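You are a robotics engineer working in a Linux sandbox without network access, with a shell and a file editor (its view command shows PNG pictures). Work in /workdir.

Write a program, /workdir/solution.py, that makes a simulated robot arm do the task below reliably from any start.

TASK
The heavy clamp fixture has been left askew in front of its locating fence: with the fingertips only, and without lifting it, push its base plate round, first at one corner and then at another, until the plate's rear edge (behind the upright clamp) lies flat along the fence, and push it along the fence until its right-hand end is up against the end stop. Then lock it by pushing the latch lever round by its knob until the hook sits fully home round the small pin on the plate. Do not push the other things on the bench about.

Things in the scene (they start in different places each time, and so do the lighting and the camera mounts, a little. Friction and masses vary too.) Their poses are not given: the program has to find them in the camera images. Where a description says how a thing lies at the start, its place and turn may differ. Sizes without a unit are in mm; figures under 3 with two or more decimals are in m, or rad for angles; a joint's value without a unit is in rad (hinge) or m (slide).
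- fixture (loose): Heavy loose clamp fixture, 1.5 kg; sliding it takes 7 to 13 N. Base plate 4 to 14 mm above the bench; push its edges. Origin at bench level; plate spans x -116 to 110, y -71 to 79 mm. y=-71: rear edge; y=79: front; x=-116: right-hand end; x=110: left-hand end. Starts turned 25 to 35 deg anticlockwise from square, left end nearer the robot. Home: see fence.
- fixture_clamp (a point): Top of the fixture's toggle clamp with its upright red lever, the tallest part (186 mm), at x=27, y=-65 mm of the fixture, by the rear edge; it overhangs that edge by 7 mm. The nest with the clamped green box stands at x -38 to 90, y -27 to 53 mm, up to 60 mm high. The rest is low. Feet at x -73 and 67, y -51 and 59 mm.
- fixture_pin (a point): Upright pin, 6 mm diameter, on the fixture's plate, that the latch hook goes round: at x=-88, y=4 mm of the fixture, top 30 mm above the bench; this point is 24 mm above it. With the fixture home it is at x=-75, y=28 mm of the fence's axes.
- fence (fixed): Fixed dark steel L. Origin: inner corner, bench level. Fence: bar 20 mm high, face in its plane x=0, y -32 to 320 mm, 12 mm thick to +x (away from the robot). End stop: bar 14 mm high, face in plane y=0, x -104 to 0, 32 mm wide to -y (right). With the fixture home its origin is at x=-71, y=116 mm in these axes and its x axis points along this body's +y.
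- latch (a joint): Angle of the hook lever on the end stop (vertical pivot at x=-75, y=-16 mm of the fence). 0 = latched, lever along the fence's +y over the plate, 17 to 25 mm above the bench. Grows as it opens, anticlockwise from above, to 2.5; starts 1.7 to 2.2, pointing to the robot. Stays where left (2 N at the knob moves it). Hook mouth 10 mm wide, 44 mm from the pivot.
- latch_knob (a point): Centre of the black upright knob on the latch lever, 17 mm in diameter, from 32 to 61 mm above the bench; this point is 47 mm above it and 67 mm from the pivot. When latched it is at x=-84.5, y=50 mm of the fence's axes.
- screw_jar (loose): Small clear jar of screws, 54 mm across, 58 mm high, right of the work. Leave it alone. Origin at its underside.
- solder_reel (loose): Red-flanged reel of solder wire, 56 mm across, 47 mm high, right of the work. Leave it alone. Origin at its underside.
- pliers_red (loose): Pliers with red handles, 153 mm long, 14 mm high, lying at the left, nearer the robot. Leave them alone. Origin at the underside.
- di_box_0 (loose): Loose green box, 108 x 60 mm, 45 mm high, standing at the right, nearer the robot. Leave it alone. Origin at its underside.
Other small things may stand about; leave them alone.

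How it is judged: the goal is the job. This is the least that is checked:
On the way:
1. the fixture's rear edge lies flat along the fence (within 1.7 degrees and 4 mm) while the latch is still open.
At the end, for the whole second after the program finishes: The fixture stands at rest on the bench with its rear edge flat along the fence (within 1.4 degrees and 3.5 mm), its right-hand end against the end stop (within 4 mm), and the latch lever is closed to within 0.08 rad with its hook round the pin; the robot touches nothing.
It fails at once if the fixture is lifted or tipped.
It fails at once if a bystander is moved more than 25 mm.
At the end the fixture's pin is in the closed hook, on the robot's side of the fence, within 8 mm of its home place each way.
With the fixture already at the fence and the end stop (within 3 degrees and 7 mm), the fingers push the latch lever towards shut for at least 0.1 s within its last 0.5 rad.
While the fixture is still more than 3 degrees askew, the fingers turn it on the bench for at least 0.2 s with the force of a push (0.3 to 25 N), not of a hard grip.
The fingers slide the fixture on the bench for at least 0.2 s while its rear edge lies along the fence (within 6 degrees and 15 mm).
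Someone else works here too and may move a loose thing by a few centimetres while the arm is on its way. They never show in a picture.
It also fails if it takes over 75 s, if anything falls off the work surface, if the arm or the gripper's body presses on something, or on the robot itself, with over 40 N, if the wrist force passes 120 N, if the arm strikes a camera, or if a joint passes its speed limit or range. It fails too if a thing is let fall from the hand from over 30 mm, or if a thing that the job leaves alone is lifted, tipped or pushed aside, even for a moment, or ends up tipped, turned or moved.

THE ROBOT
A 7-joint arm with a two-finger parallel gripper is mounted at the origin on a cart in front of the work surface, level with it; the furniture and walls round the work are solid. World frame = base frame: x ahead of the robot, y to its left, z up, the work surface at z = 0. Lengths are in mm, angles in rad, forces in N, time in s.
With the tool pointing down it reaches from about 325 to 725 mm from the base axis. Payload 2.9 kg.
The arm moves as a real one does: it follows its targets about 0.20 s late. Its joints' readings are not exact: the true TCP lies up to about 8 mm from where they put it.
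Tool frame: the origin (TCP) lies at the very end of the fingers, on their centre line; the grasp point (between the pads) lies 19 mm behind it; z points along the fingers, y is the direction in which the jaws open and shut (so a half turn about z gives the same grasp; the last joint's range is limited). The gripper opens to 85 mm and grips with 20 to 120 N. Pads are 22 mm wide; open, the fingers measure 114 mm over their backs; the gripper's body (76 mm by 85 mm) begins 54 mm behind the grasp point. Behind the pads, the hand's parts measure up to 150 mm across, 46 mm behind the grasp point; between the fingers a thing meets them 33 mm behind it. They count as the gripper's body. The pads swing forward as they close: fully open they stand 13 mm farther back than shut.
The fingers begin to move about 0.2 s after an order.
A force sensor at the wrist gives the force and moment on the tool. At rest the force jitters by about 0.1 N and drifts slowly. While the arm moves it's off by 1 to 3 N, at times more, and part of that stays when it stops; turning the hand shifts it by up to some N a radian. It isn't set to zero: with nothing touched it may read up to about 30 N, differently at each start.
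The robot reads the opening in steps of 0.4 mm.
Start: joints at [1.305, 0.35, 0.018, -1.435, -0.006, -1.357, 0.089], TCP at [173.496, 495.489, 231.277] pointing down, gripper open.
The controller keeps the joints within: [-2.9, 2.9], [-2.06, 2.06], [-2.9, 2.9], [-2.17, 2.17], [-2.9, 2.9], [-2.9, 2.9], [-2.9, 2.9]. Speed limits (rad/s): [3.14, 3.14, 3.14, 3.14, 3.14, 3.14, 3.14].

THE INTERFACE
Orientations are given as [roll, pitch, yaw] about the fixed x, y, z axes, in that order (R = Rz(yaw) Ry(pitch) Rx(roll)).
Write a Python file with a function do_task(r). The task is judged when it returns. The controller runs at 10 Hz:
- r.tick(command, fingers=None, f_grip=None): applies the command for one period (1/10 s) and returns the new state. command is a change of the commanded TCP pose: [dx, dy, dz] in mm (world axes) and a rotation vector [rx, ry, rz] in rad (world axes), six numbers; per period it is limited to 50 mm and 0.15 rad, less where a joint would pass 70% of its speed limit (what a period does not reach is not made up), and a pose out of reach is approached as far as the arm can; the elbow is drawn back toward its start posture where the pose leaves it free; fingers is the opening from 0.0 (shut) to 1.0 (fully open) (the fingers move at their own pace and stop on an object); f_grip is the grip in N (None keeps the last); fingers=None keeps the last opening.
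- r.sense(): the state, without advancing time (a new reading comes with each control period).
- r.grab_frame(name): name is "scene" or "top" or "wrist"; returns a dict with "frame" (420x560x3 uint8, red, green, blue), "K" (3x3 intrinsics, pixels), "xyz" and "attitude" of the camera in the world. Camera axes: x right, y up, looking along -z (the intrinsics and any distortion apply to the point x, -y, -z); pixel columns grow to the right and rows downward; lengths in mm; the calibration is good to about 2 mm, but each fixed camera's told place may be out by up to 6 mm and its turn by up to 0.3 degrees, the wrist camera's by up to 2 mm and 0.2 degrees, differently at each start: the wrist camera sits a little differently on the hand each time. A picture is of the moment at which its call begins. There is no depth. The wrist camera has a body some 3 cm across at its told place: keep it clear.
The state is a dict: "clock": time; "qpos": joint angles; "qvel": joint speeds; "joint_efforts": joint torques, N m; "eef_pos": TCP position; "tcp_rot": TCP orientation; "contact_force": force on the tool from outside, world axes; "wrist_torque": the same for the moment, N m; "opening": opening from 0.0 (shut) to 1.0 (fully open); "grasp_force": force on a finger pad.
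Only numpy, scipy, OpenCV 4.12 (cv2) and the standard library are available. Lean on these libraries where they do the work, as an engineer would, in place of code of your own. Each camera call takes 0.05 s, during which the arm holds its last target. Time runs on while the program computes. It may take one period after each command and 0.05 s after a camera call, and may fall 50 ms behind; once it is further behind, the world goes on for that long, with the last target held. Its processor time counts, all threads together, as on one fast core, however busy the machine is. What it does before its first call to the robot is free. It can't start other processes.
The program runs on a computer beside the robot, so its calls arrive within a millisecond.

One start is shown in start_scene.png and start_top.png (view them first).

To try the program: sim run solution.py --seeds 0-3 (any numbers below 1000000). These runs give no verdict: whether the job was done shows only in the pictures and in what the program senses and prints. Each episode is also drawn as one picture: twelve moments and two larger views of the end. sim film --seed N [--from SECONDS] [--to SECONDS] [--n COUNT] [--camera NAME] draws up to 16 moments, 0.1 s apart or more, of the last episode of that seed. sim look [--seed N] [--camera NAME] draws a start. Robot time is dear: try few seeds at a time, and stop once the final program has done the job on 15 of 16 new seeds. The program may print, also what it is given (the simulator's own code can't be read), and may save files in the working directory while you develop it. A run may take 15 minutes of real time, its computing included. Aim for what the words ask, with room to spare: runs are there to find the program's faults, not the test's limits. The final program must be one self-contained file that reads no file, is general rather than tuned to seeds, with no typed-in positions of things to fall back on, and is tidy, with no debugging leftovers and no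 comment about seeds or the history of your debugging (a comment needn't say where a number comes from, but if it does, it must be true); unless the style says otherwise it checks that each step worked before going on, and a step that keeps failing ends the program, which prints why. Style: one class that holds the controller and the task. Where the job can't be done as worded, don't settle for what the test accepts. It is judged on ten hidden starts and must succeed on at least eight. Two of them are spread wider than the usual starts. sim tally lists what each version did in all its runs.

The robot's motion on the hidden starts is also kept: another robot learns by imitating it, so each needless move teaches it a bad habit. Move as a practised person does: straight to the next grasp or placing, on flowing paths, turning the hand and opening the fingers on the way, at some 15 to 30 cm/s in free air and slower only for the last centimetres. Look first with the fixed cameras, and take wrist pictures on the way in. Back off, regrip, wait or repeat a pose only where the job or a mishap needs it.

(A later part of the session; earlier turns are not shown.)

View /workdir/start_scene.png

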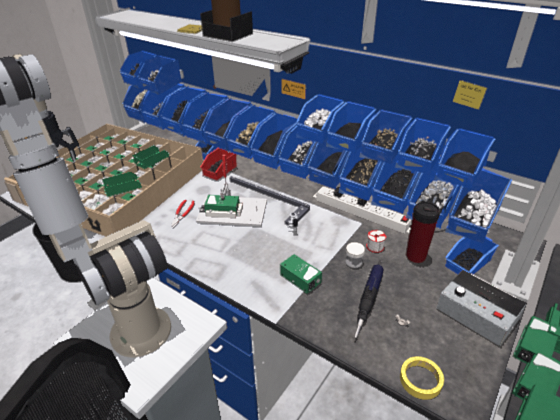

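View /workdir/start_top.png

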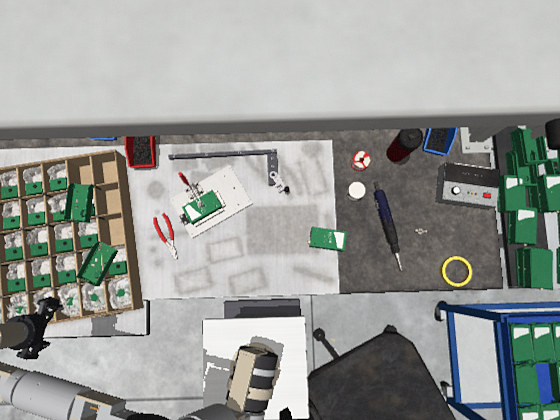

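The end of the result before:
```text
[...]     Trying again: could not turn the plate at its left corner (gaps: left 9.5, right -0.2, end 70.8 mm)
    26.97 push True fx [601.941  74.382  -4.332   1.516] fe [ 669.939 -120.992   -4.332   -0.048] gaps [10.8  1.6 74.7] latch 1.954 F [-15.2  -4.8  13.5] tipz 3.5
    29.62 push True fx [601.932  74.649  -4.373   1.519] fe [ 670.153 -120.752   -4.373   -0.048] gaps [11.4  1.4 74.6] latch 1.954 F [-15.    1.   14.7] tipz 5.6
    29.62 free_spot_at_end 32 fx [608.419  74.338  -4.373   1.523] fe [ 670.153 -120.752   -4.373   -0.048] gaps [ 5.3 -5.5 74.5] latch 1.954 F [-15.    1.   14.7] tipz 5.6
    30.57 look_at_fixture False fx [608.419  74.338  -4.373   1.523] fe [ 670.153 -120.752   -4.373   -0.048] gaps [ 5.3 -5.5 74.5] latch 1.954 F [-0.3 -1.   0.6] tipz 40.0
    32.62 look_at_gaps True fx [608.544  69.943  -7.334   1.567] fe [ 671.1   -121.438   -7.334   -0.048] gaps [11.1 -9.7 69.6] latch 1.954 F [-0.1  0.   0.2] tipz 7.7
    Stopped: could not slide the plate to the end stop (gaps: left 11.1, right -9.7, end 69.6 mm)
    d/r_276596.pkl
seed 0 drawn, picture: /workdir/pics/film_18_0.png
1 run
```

```bash
cd /workdir; cat > l.py <<'E'
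import pickle,sys,numpy as np
np.set_printoptions(precision=1,suppress=True,linewidth=170)
log,pics,txt=pickle.load(open(sys.argv[1],'rb'));a,b=map(float,sys.argv[2:4])
for t in txt:
    if a<=float(t.split()[0])<=b:print(t)
for s,t,f,tr,fe in log:
    if a<=s['clock']<=b:print('%.2f'%s['clock'],t[:3],'%.2f'%t[3],s['eef_pos'],f,'%.1f'%tr,'q4 %.2f'%s['qpos'][3])
E
python3 l.py d/r_276596.pkl 0 11.7
```

View /workdir/pics/film_18_0.png

```text
0.00 survey None fx [541.562  92.853  -0.      2.079] fe [ 671.202 -109.793   -0.      -0.048] gaps [138.4  14.9  82. ] latch 1.954 F [0. 0. 0.] tipz 228.4
1.42 look_at_fixture False fx [541.562  92.853  -0.      2.079] fe [ 671.202 -109.793   -0.      -0.048] gaps [138.4  14.9  82. ] latch 1.954 F [ 0.2 -0.2 -0.6] tipz 171.5
1.77 look_at_fixture True fx [538.826  81.71  -10.525   2.074] fe [ 668.467 -120.935  -10.525   -0.048] gaps [137.7  15.1  81.8] latch 1.954 F [-0.5  2.6 -0.3] tipz 159.1
2.22 look_at_fixture True fx [536.671  85.222  -6.139   2.076] fe [ 668.467 -120.935   -6.139   -0.048] gaps [138.   17.3  85.3] latch 1.954 F [-0.5 -0.7  0. ] tipz 106.7
2.57 look_at_fixture True fx [536.043  86.2    -4.306   2.076] fe [ 667.838 -119.958   -4.306   -0.048] gaps [137.9  17.4  85.3] latch 1.954 F [ 0.2 -0.4  0.4] tipz 72.7
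2.82 look_at_fixture True fx [535.728  85.957  -3.988   2.076] fe [ 667.524 -120.2     -3.988   -0.048] gaps [138.   17.4  85.3] latch 1.954 F [ 0.2  0.  -0.1] tipz 43.7
3.17 travel True fx [535.728  85.957  -3.988   2.076] fe [ 667.524 -120.2     -3.988   -0.048] gaps [138.   17.4  85.3] latch 1.954 F [-0.1 -0.2 -0.6] tipz 12.3
3.87 look_at_fixture True fx [546.919  87.455  -3.778   1.969] fe [ 667.524 -120.2     -3.778   -0.048] gaps [113.5  12.9  83.9] latch 1.954 F [-3.6 -1.1  4.4] tipz 5.8
4.32 look_at_fixture True fx [566.191  86.21   -3.892   1.841] fe [ 667.524 -120.2     -3.892   -0.048] gaps [80.6  3.3 81.2] latch 1.954 F [-4.  -0.2  3.9] tipz 5.8
4.77 look_at_fixture True fx [583.203  82.67   -4.041   1.694] fe [ 667.524 -120.2     -4.041   -0.048] gaps [48.2 -0.5 78.2] latch 1.954 F [-4.9 -0.5  3.2] tipz 5.8
5.62 look_at_fixture True fx [601.901  74.225  -4.135   1.515] fe [ 667.524 -120.2     -4.135   -0.048] gaps [ 8.2 -0.7 73.8] latch 1.954 F [-7.7  1.3  3.7] tipz 5.9
5.87 push True fx [601.901  74.225  -4.135   1.515] fe [ 667.524 -120.2     -4.135   -0.048] gaps [ 8.2 -0.7 73.8] latch 1.954 F [-14.8  -0.1  10.3] tipz 5.8
5.87 look_at_fixture True fx [601.859  74.273  -4.144   1.514] fe [ 667.524 -120.2     -4.144   -0.048] gaps [ 8.3 -0.6 73.9] latch 1.954 F [-14.8  -0.1  10.3] tipz 5.8
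6.22 look_at_fixture True fx [601.859  74.281  -4.258   1.514] fe [ 667.525 -120.193   -4.258   -0.048] gaps [ 8.3 -0.6 73.9] latch 1.954 F [ 0.6 -2.3 -0.3] tipz 7.6
6.87 look_at_fixture True fx [602.043  74.51   -4.264   1.519] fe [ 667.708 -119.964   -4.264   -0.048] gaps [ 8.8 -1.2 73.8] latch 1.954 F [0.3 0.5 1.3] tipz 41.6
8.02 travel True fx [602.043  74.51   -4.264   1.519] fe [ 667.708 -119.964   -4.264   -0.048] gaps [ 8.8 -1.2 73.8] latch 1.954 F [ 0.2 -0.7 -0.4] tipz 8.7
8.62 push True fx [602.043  74.51   -4.264   1.519] fe [ 667.708 -119.964   -4.264   -0.048] gaps [ 8.8 -1.2 73.8] latch 1.954 F [-14.7  -0.1  14.6] tipz 5.9
8.62 free_spot_at_end 32 fx [605.936  74.323  -4.264   1.523] fe [ 667.708 -119.964   -4.264   -0.048] gaps [ 5.3 -5.5 73.7] latch 1.954 F [-14.7  -0.1  14.6] tipz 5.9
9.57 look_at_fixture False fx [605.936  74.323  -4.264   1.523] fe [ 667.708 -119.964   -4.264   -0.048] gaps [ 5.3 -5.5 73.7] latch 1.954 F [ 0.5 -0.1  0. ] tipz 40.4
9.82 look_at_fixture True fx [601.738  74.427  -5.606   1.518] fe [ 667.708 -119.964   -5.606   -0.048] gaps [ 9.  -0.8 73.7] latch 1.954 F [ 0.3  0.7 -0.5] tipz 45.6
10.17 look_at_fixture True fx [602.722  73.806  -7.229   1.517] fe [ 668.692 -120.584   -7.229   -0.048] gaps [ 8.8 -0.6 73.7] latch 1.954 F [-0.7  1.7  0.5] tipz 49.2
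11.62 travel True fx [602.722  73.806  -7.229   1.517] fe [ 668.692 -120.584   -7.229   -0.048] gaps [ 8.8 -0.6 73.7] latch 1.954 F [-0.2  0.   0.4] tipz 7.7
11.62 look_at_gaps True fx [606.171  71.046  -7.229   1.567] fe [ 668.692 -120.584   -7.229   -0.048] gaps [11.1 -9.8 69.9] latch 1.954 F [-0.2  0.   0.4] tipz 7.7
0.22 [175.5 491.1 227.2] 1.22 [173.  495.9 228.5] [-0.   0.1 -0. ] -0.0 q4 -1.43
0.32 [180.6 481.6 224.8] 1.21 [174.1 496.3 228.9] [-0.1  0.7  1.1] -0.1 q4 -1.44
0.42 [188.1 467.4 221.1] 1.18 [175.5 490.2 228.1] [-0.9  0.4  0.1] -0.1 q4 -1.46
0.52 [198.2 448.5 216.2] 1.15 [181.4 479.1 226.1] [-0.   0.6 -0.6] -0.1 q4 -1.49
0.62 [210.5 425.3 210. ] 1.10 [190.6 463.7 222.5] [-1.1  0.8 -0.2] -0.1 q4 -1.53
0.72 [222.9 402.2 203.6] 1.06 [201.4 444.6 217.7] [-0.8 -1.1  0.4] -0.1 q4 -1.57
0.82 [235.3 379.1 197.1] 1.02 [213.4 423.  212.1] [-1.2 -0.2  0.8] -0.1 q4 -1.62
0.92 [247.7 356.  190.4] 0.97 [225.9 400.5 206.1] [ 0.8 -0.7 -1.7] -0.1 q4 -1.67
1.02 [260.1 333.1 183.6] 0.93 [238.5 377.6 199.7] [2.4 0.4 0.1] -0.1 q4 -1.71
1.12 [272.6 310.2 176.4] 0.89 [251.1 354.7 193. ] [-0.1  0.7  0.4] -0.1 q4 -1.75
1.22 [285.1 287.4 169.1] 0.84 [263.6 331.8 186.1] [ 2.   0.2 -0.9] -0.1 q4 -1.79
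1.32 [297.5 264.7 161.4] 0.80 [276.2 308.9 178.9] [-1.2 -0.5 -0.2] -0.1 q4 -1.82
1.42 [310.  242.2 153.3] 0.76 [288.8 286.2 171.5] [ 0.3 -0.3 -0.8] -0.1 q4 -1.85
1.57 [322.6 219.9 144.7] 0.72 [307.2 253.1 161.2] [ 0.2 -0.3  0.7] -0.1 q4 -1.88
1.67 [335.1 197.8 135.5] 0.67 [316.7 235.5 156. ] [ 1.6 -1.   0.8] -0.1 q4 -1.90
1.77 [347.7 176.1 125.5] 0.63 [326.2 218.4 148.6] [-0.7  3.1 -0.4] -0.1 q4 -1.91
1.92 [355.3 151.1 108.2] 0.60 [344.6 185.8 136.2] [ 3.1 -1.7  1.6] -0.1 q4 -1.93
2.02 [366.5 131.6  95.7] 0.56 [351.8 168.9 125.1] [ 0.5 -0.4  0.1] -0.1 q4 -1.94
2.12 [375.6 117.4  84.3] 0.53 [359.8 151.9 112.6] [-0.3 -0.1  0.9] -0.1 q4 -1.95
2.22 [382.5 107.9  73. ] 0.51 [369.7 132.9 100.6] [-0.7 -1.1  0.1] -0.1 q4 -1.96
2.37 [384.6 107.   66.8] 0.51 [380.5 113.6  85.3] [ 0.4  0.3 -0.8] -0.1 q4 -1.96
2.47 [386.8 107.4  57. ] 0.51 [384.  108.4  77.4] [0.7 0.4 0. ] -0.1 q4 -1.97
2.57 [390.  109.2  41.9] 0.51 [386.5 106.5  68.4] [ 0.3 -0.5  0.6] -0.1 q4 -1.97
2.72 [394.2 112.9  25.6] 0.51 [389.5 108.1  51.7] [ 0.6  1.1 -0.9] -0.1 q4 -1.97
2.82 [398.9 115.5  13. ] 0.51 [392.5 110.5  39.8] [ 0.3  0.1 -0.2] -0.1 q4 -1.98
2.97 [403.4 117.9   5.2] 0.51 [396.1 113.3  22.2] [0.6 0.2 0.6] -0.1 q4 -1.97
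3.07 [407.5 120.2   2.2] 0.51 [397.4 114.3  13.4] [-0.7 -0.1 -0.6] -0.1 q4 -1.97
3.17 [408.9 121.    2. ] 0.51 [402.3 116.8   8.3] [-0.2 -0.3 -0.8] -0.1 q4 -1.96
3.27 [411.9 122.9   2. ] 0.51 [406.  118.9   6. ] [ 0.4 -0.2  0.4] -1.3 q4 -1.96
3.37 [414.8 124.8   2. ] 0.49 [409.3 121.1   5. ] [-0.  -0.8  0.2] -2.2 q4 -1.95
3.47 [417.7 126.7   2. ] 0.48 [412.9 123.3   4.2] [-0.  -0.1  0.2] -2.8 q4 -1.94
3.57 [422.4 129.6   2. ] 0.46 [414.6 124.7   3.1] [-4.8 -2.3  4.8] -2.8 q4 -1.93
3.67 [428.9 133.4   2. ] 0.44 [418.7 127.8   2.5] [-4.7 -1.5  4.4] -2.8 q4 -1.92
3.77 [435.4 137.    2. ] 0.41 [423.8 131.9   2.1] [-4.3 -1.6  4.9] -2.8 q4 -1.90
3.87 [442.1 140.4   2. ] 0.37 [429.7 136.8   2.1] [-3.6 -1.1  4.4] -2.8 q4 -1.88
4.02 [448.6 144.1   2. ] 0.34 [438.3 141.8   1.9] [-4.8  0.8  4.6] -2.8 q4 -1.86
4.12 [455.3 147.6   2. ] 0.31 [443.5 143.8   1.9] [-4.3 -0.8  4.6] -2.8 q4 -1.84
4.22 [462.  150.9   2. ] 0.27 [449.8 146.7   1.9] [-4.1 -1.1  4.8] -2.8 q4 -1.82
4.32 [468.9 154.    2. ] 0.24 [456.3 149.9   1.9] [-4.  -0.2  3.9] -2.8 q4 -1.80
4.47 [475.7 157.    2. ] 0.21 [465.3 154.1   1.9] [-4.   0.6  2.7] -2.8 q4 -1.77
4.57 [482.7 159.7   2. ] 0.17 [470.7 156.2   1.8] [-3.7  0.4  2.9] -2.8 q4 -1.75
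4.67 [489.8 162.2   2. ] 0.14 [477.  159.    1.8] [-4.4 -0.3  3. ] -2.8 q4 -1.73
4.77 [496.9 164.4   2. ] 0.10 [483.8 161.6   1.8] [-4.9 -0.5  3.2] -2.8 q4 -1.71
4.92 [504.2 166.4   2. ] 0.06 [493.3 164.7   1.8] [-3.4  0.7  2.7] -2.8 q4 -1.67
5.02 [510.6 167.9   2. ] 0.03 [499.  166.3   1.8] [-3.2  0.1  2.3] -2.8 q4 -1.66
5.12 [514.5 168.7   2. ] -0.00 [505.2 167.8   1.8] [-4.   0.6  1.7] -2.8 q4 -1.64
5.22 [516.9 169.1   2. ] -0.02 [510.4 168.9   1.8] [-2.3 -0.3  2. ] -2.7 q4 -1.62
5.32 [518.4 169.3   2. ] -0.03 [514.2 169.5   1.8] [-2.7  0.6  0.7] -2.6 q4 -1.61
5.42 [519.8 169.6   2. ] -0.04 [516.6 169.8   1.8] [-3.   1.3  0. ] -2.5 q4 -1.60
5.52 [521.2 169.8   2. ] -0.05 [518.4 169.8   1.8] [-2.7  0.8  0. ] -2.5 q4 -1.60
5.62 [522.6 170.    2. ] -0.05 [518.5 169.9   1.7] [-7.7  1.3  3.7] -2.5 q4 -1.59
5.77 [524.  170.2   2. ] -0.05 [518.5 170.1   1.7] [-11.8   0.3   7.4] -2.5 q4 -1.59
5.87 [525.3 170.4   2. ] -0.05 [518.6 170.1   1.7] [-14.8  -0.1  10.3] -2.5 q4 -1.59
6.02 [519.9 170.7   3. ] -0.05 [518.6 170.2   1.6] [-18.6  -0.3  15.7] -2.1 q4 -1.59
6.12 [510.5 171.1   8.4] -0.05 [518.5 170.3   1.7] [-14.8  -1.1  12.1] -2.1 q4 -1.59
6.22 [504.8 171.4  17.3] -0.05 [518.2 169.3   3.4] [ 0.6 -2.3 -0.3] -2.1 q4 -1.60
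6.37 [503.  171.3  23.7] -0.05 [513.5 166.9  13.2] [ 0.3 -1.7  0.1] -2.1 q4 -1.62
6.47 [501.7 168.   28.8] -0.05 [509.3 166.5  19. ] [-0.2 -1.2  0.2] -2.1 q4 -1.63
6.57 [500.1 159.8  33.2] -0.05 [505.9 166.8  24.8] [-0.1 -1.1 -0.1] -2.1 q4 -1.64
6.67 [498.1 145.3  36.8] -0.05 [502.2 166.3  29.9] [ 1.6 -0.1  0.1] -2.1 q4 -1.65
6.77 [496.  125.1  39.2] -0.05 [499.5 158.7  34.1] [ 0.1  0.1 -0.1] -2.1 q4 -1.66
6.87 [493.7  99.3  40.5] -0.05 [497.6 142.   37.4] [0.5 0.7 1.8] -2.1 q4 -1.68
7.02 [491.8  72.2  40.7] -0.05 [494.1 111.   40.1] [-0.2 -0.3  0.3] -2.4 q4 -1.71
7.12 [490.   46.8  39.9] -0.05 [492.7  90.7  40.9] [-0.4  0.7  0.5] -2.5 q4 -1.72
7.22 [488.6  25.9  38.2] -0.05 [490.8  70.   40.7] [-0.3  0.5 -0.6] -2.5 q4 -1.74
7.32 [487.6   9.2  35.4] -0.05 [489.4  47.4  39.7] [ 0.8  0.1 -0. ] -2.4 q4 -1.75
7.42 [487.1  -3.   31.4] -0.05 [488.3  24.8  37.8] [-1.1 -0.   0.4] -2.4 q4 -1.76
7.52 [487.1  -9.9  26.3] -0.05 [487.3   6.6  35.5] [ 0.2 -0.4 -0.5] -2.4 q4 -1.77
7.62 [487.6 -11.7  20.2] -0.05 [488.1  -5.1  33.6] [-0.  -1.5 -0. ] -2.4 q4 -1.78
7.72 [491.  -11.9   8.7] -0.05 [488.8  -9.7  28.2] [-0.   0.2 -0. ] -2.4 q4 -1.78
7.82 [496.9 -12.2   3.1] -0.05 [490.3 -11.3  19.1] [ 0.8  0.6 -0.4] -2.4 q4 -1.78
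7.92 [502.5 -12.5   1.8] -0.05 [490.4 -12.1   9.4] [-1.1  1.1 -0. ] -2.4 q4 -1.78
8.02 [503.4 -12.5   1.7] -0.05 [495.3 -12.5   4.4] [ 0.3 -1.1 -0.6] -2.4 q4 -1.77
8.12 [506.9 -12.7   1.7] -0.05 [499.9 -12.6   2.8] [-0.1  0.   0.2] -2.7 q4 -1.76
8.22 [509.  -12.8   1.7] -0.05 [504.3 -12.8   2.3] [-0.1  0.   0.3] -2.9 q4 -1.75
8.32 [510.4 -12.9   1.7] -0.05 [507.4 -12.9   2. ] [-1.6 -0.2  2.6] -2.9 q4 -1.74
8.42 [511.8 -13.    1.7] -0.05 [507.4 -12.9   1.7] [-7.5  0.2  8.2] -2.9 q4 -1.74
8.52 [513.2 -13.    1.7] -0.05 [507.4 -12.9   1.6] [-11.6   0.2  12.3] -2.5 q4 -1.74
8.62 [514.6 -13.1   1.7] -0.05 [507.5 -12.9   1.6] [-14.7  -0.1  14.6] -2.1 q4 -1.74
8.77 [509.2 -12.8   2.8] -0.05 [507.5 -12.9   1.6] [-16.9   0.5  15.9] -1.7 q4 -1.73
8.87 [499.8 -12.4   8.2] -0.05 [507.5 -12.9   1.7] [-14.7   0.2  13.1] -1.7 q4 -1.73
8.97 [494.1 -12.1  17.2] -0.05 [507.2 -13.1   3.7] [ 0.1 -1.3  0.3] -1.7 q4 -1.74
9.07 [492.5 -12.   23.1] -0.05 [503.3 -13.5  10.4] [-0.3 -1.4  0.1] -1.7 q4 -1.76
9.17 [491.6  -8.9  27.7] -0.03 [498.2 -11.8  17.6] [ 0.5 -0.  -0.2] -1.7 q4 -1.77
9.27 [491.   -1.   31.8] 0.01 [494.6 -10.7  23.8] [0.8 0.1 0. ] -1.7 q4 -1.78
9.37 [490.8  11.8  35.1] 0.08 [493.   -8.1  29. ] [-0.2 -0.9  0.2] -1.7 q4 -1.78
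9.47 [490.9  29.4  37.6] 0.17 [492.2   2.1  33. ] [ 0.  -0.6  0.5] -1.7 q4 -1.78
9.57 [491.4  51.8  39.4] 0.29 [492.1  16.2  36.2] [ 0.7 -0.2  0.1] -1.7 q4 -1.79
9.72 [492.2  75.4  40.4] 0.42 [492.3  43.   39.4] [-1.4  0.9 -0.8] -2.3 q4 -1.79
9.82 [493.   98.9  40.7] 0.54 [491.6  60.8  40. ] [ 0.4  0.9 -0.7] -2.4 q4 -1.79
9.97 [492.2 122.7  39.4] 0.66 [489.3  88.2  39.3] [-2.6  2.1 -1.2] -2.1 q4 -1.79
10.07 [493.9 145.4  39.4] 0.79 [489.7 106.6  40.1] [ 0.   1.9 -0.9] -1.9 q4 -1.78
10.17 [496.8 167.2  39.4] 0.91 [491.5 126.4  41.9] [-1.   2.2  0.7] -2.7 q4 -1.77
10.32 [502.6 187.1  37.8] 1.04 [493.6 157.2  42.4] [-0.4 -0.8  0.7] -3.6 q4 -1.75
10.42 [508.9 202.6  37.8] 1.14 [496.4 175.1  41.5] [-0.5  1.1  1.2] -4.2 q4 -1.73
10.52 [516.4 213.4  37.8] 1.23 [501.4 190.9  40.4] [-0.1 -0.4  0.4] -5.0 q4 -1.70
10.62 [525.  219.6  37.8] 1.30 [507.5 205.   39.5] [ 0.1 -0.3 -0.2] -5.6 q4 -1.67
10.72 [534.  221.6  37.8] 1.35 [514.8 214.9  38.8] [-0.4  0.1  1.6] -5.9 q4 -1.64
10.82 [546.2 220.8  37.5] 1.39 [522.6 222.3  38.1] [-1.5 -0.2 -0.5] -6.0 q4 -1.61
10.92 [562.8 219.3  34.9] 1.46 [532.8 225.2  37.6] [ 0.3  0.2 -0.3] -5.9 q4 -1.58
11.02 [572.8 218.   30.1] 1.50 [546.  225.6  36. ] [0.1 0.3 0.5] -5.9 q4 -1.54
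11.12 [577.7 216.9  23.1] 1.51 [558.4 224.4  32.8] [-1.1 -0.2 -0.4] -5.9 q4 -1.50
11.22 [578.4 215.8  14.3] 1.52 [567.7 221.8  27.6] [-1.   1.6 -1.2] -5.9 q4 -1.48
11.32 [578.1 211.3   3.6] 1.52 [573.3 217.8  20.1] [-0.7 -0.4  0.6] -5.9 q4 -1.47
11.42 [577.8 204.6  -0.7] 1.52 [576.8 212.2  10.6] [-0.1 -0.9 -1.7] -5.9 q4 -1.46
11.52 [577.6 200.9  -1.2] 1.52 [580.5 207.6   4.5] [ 0.1  0.2 -0.5] -5.9 q4 -1.46
11.62 [577.5 200.4  -1.2] 1.52 [581.  203.8   0.5] [-0.3  0.   0.5] -6.3 q4 -1.47
```

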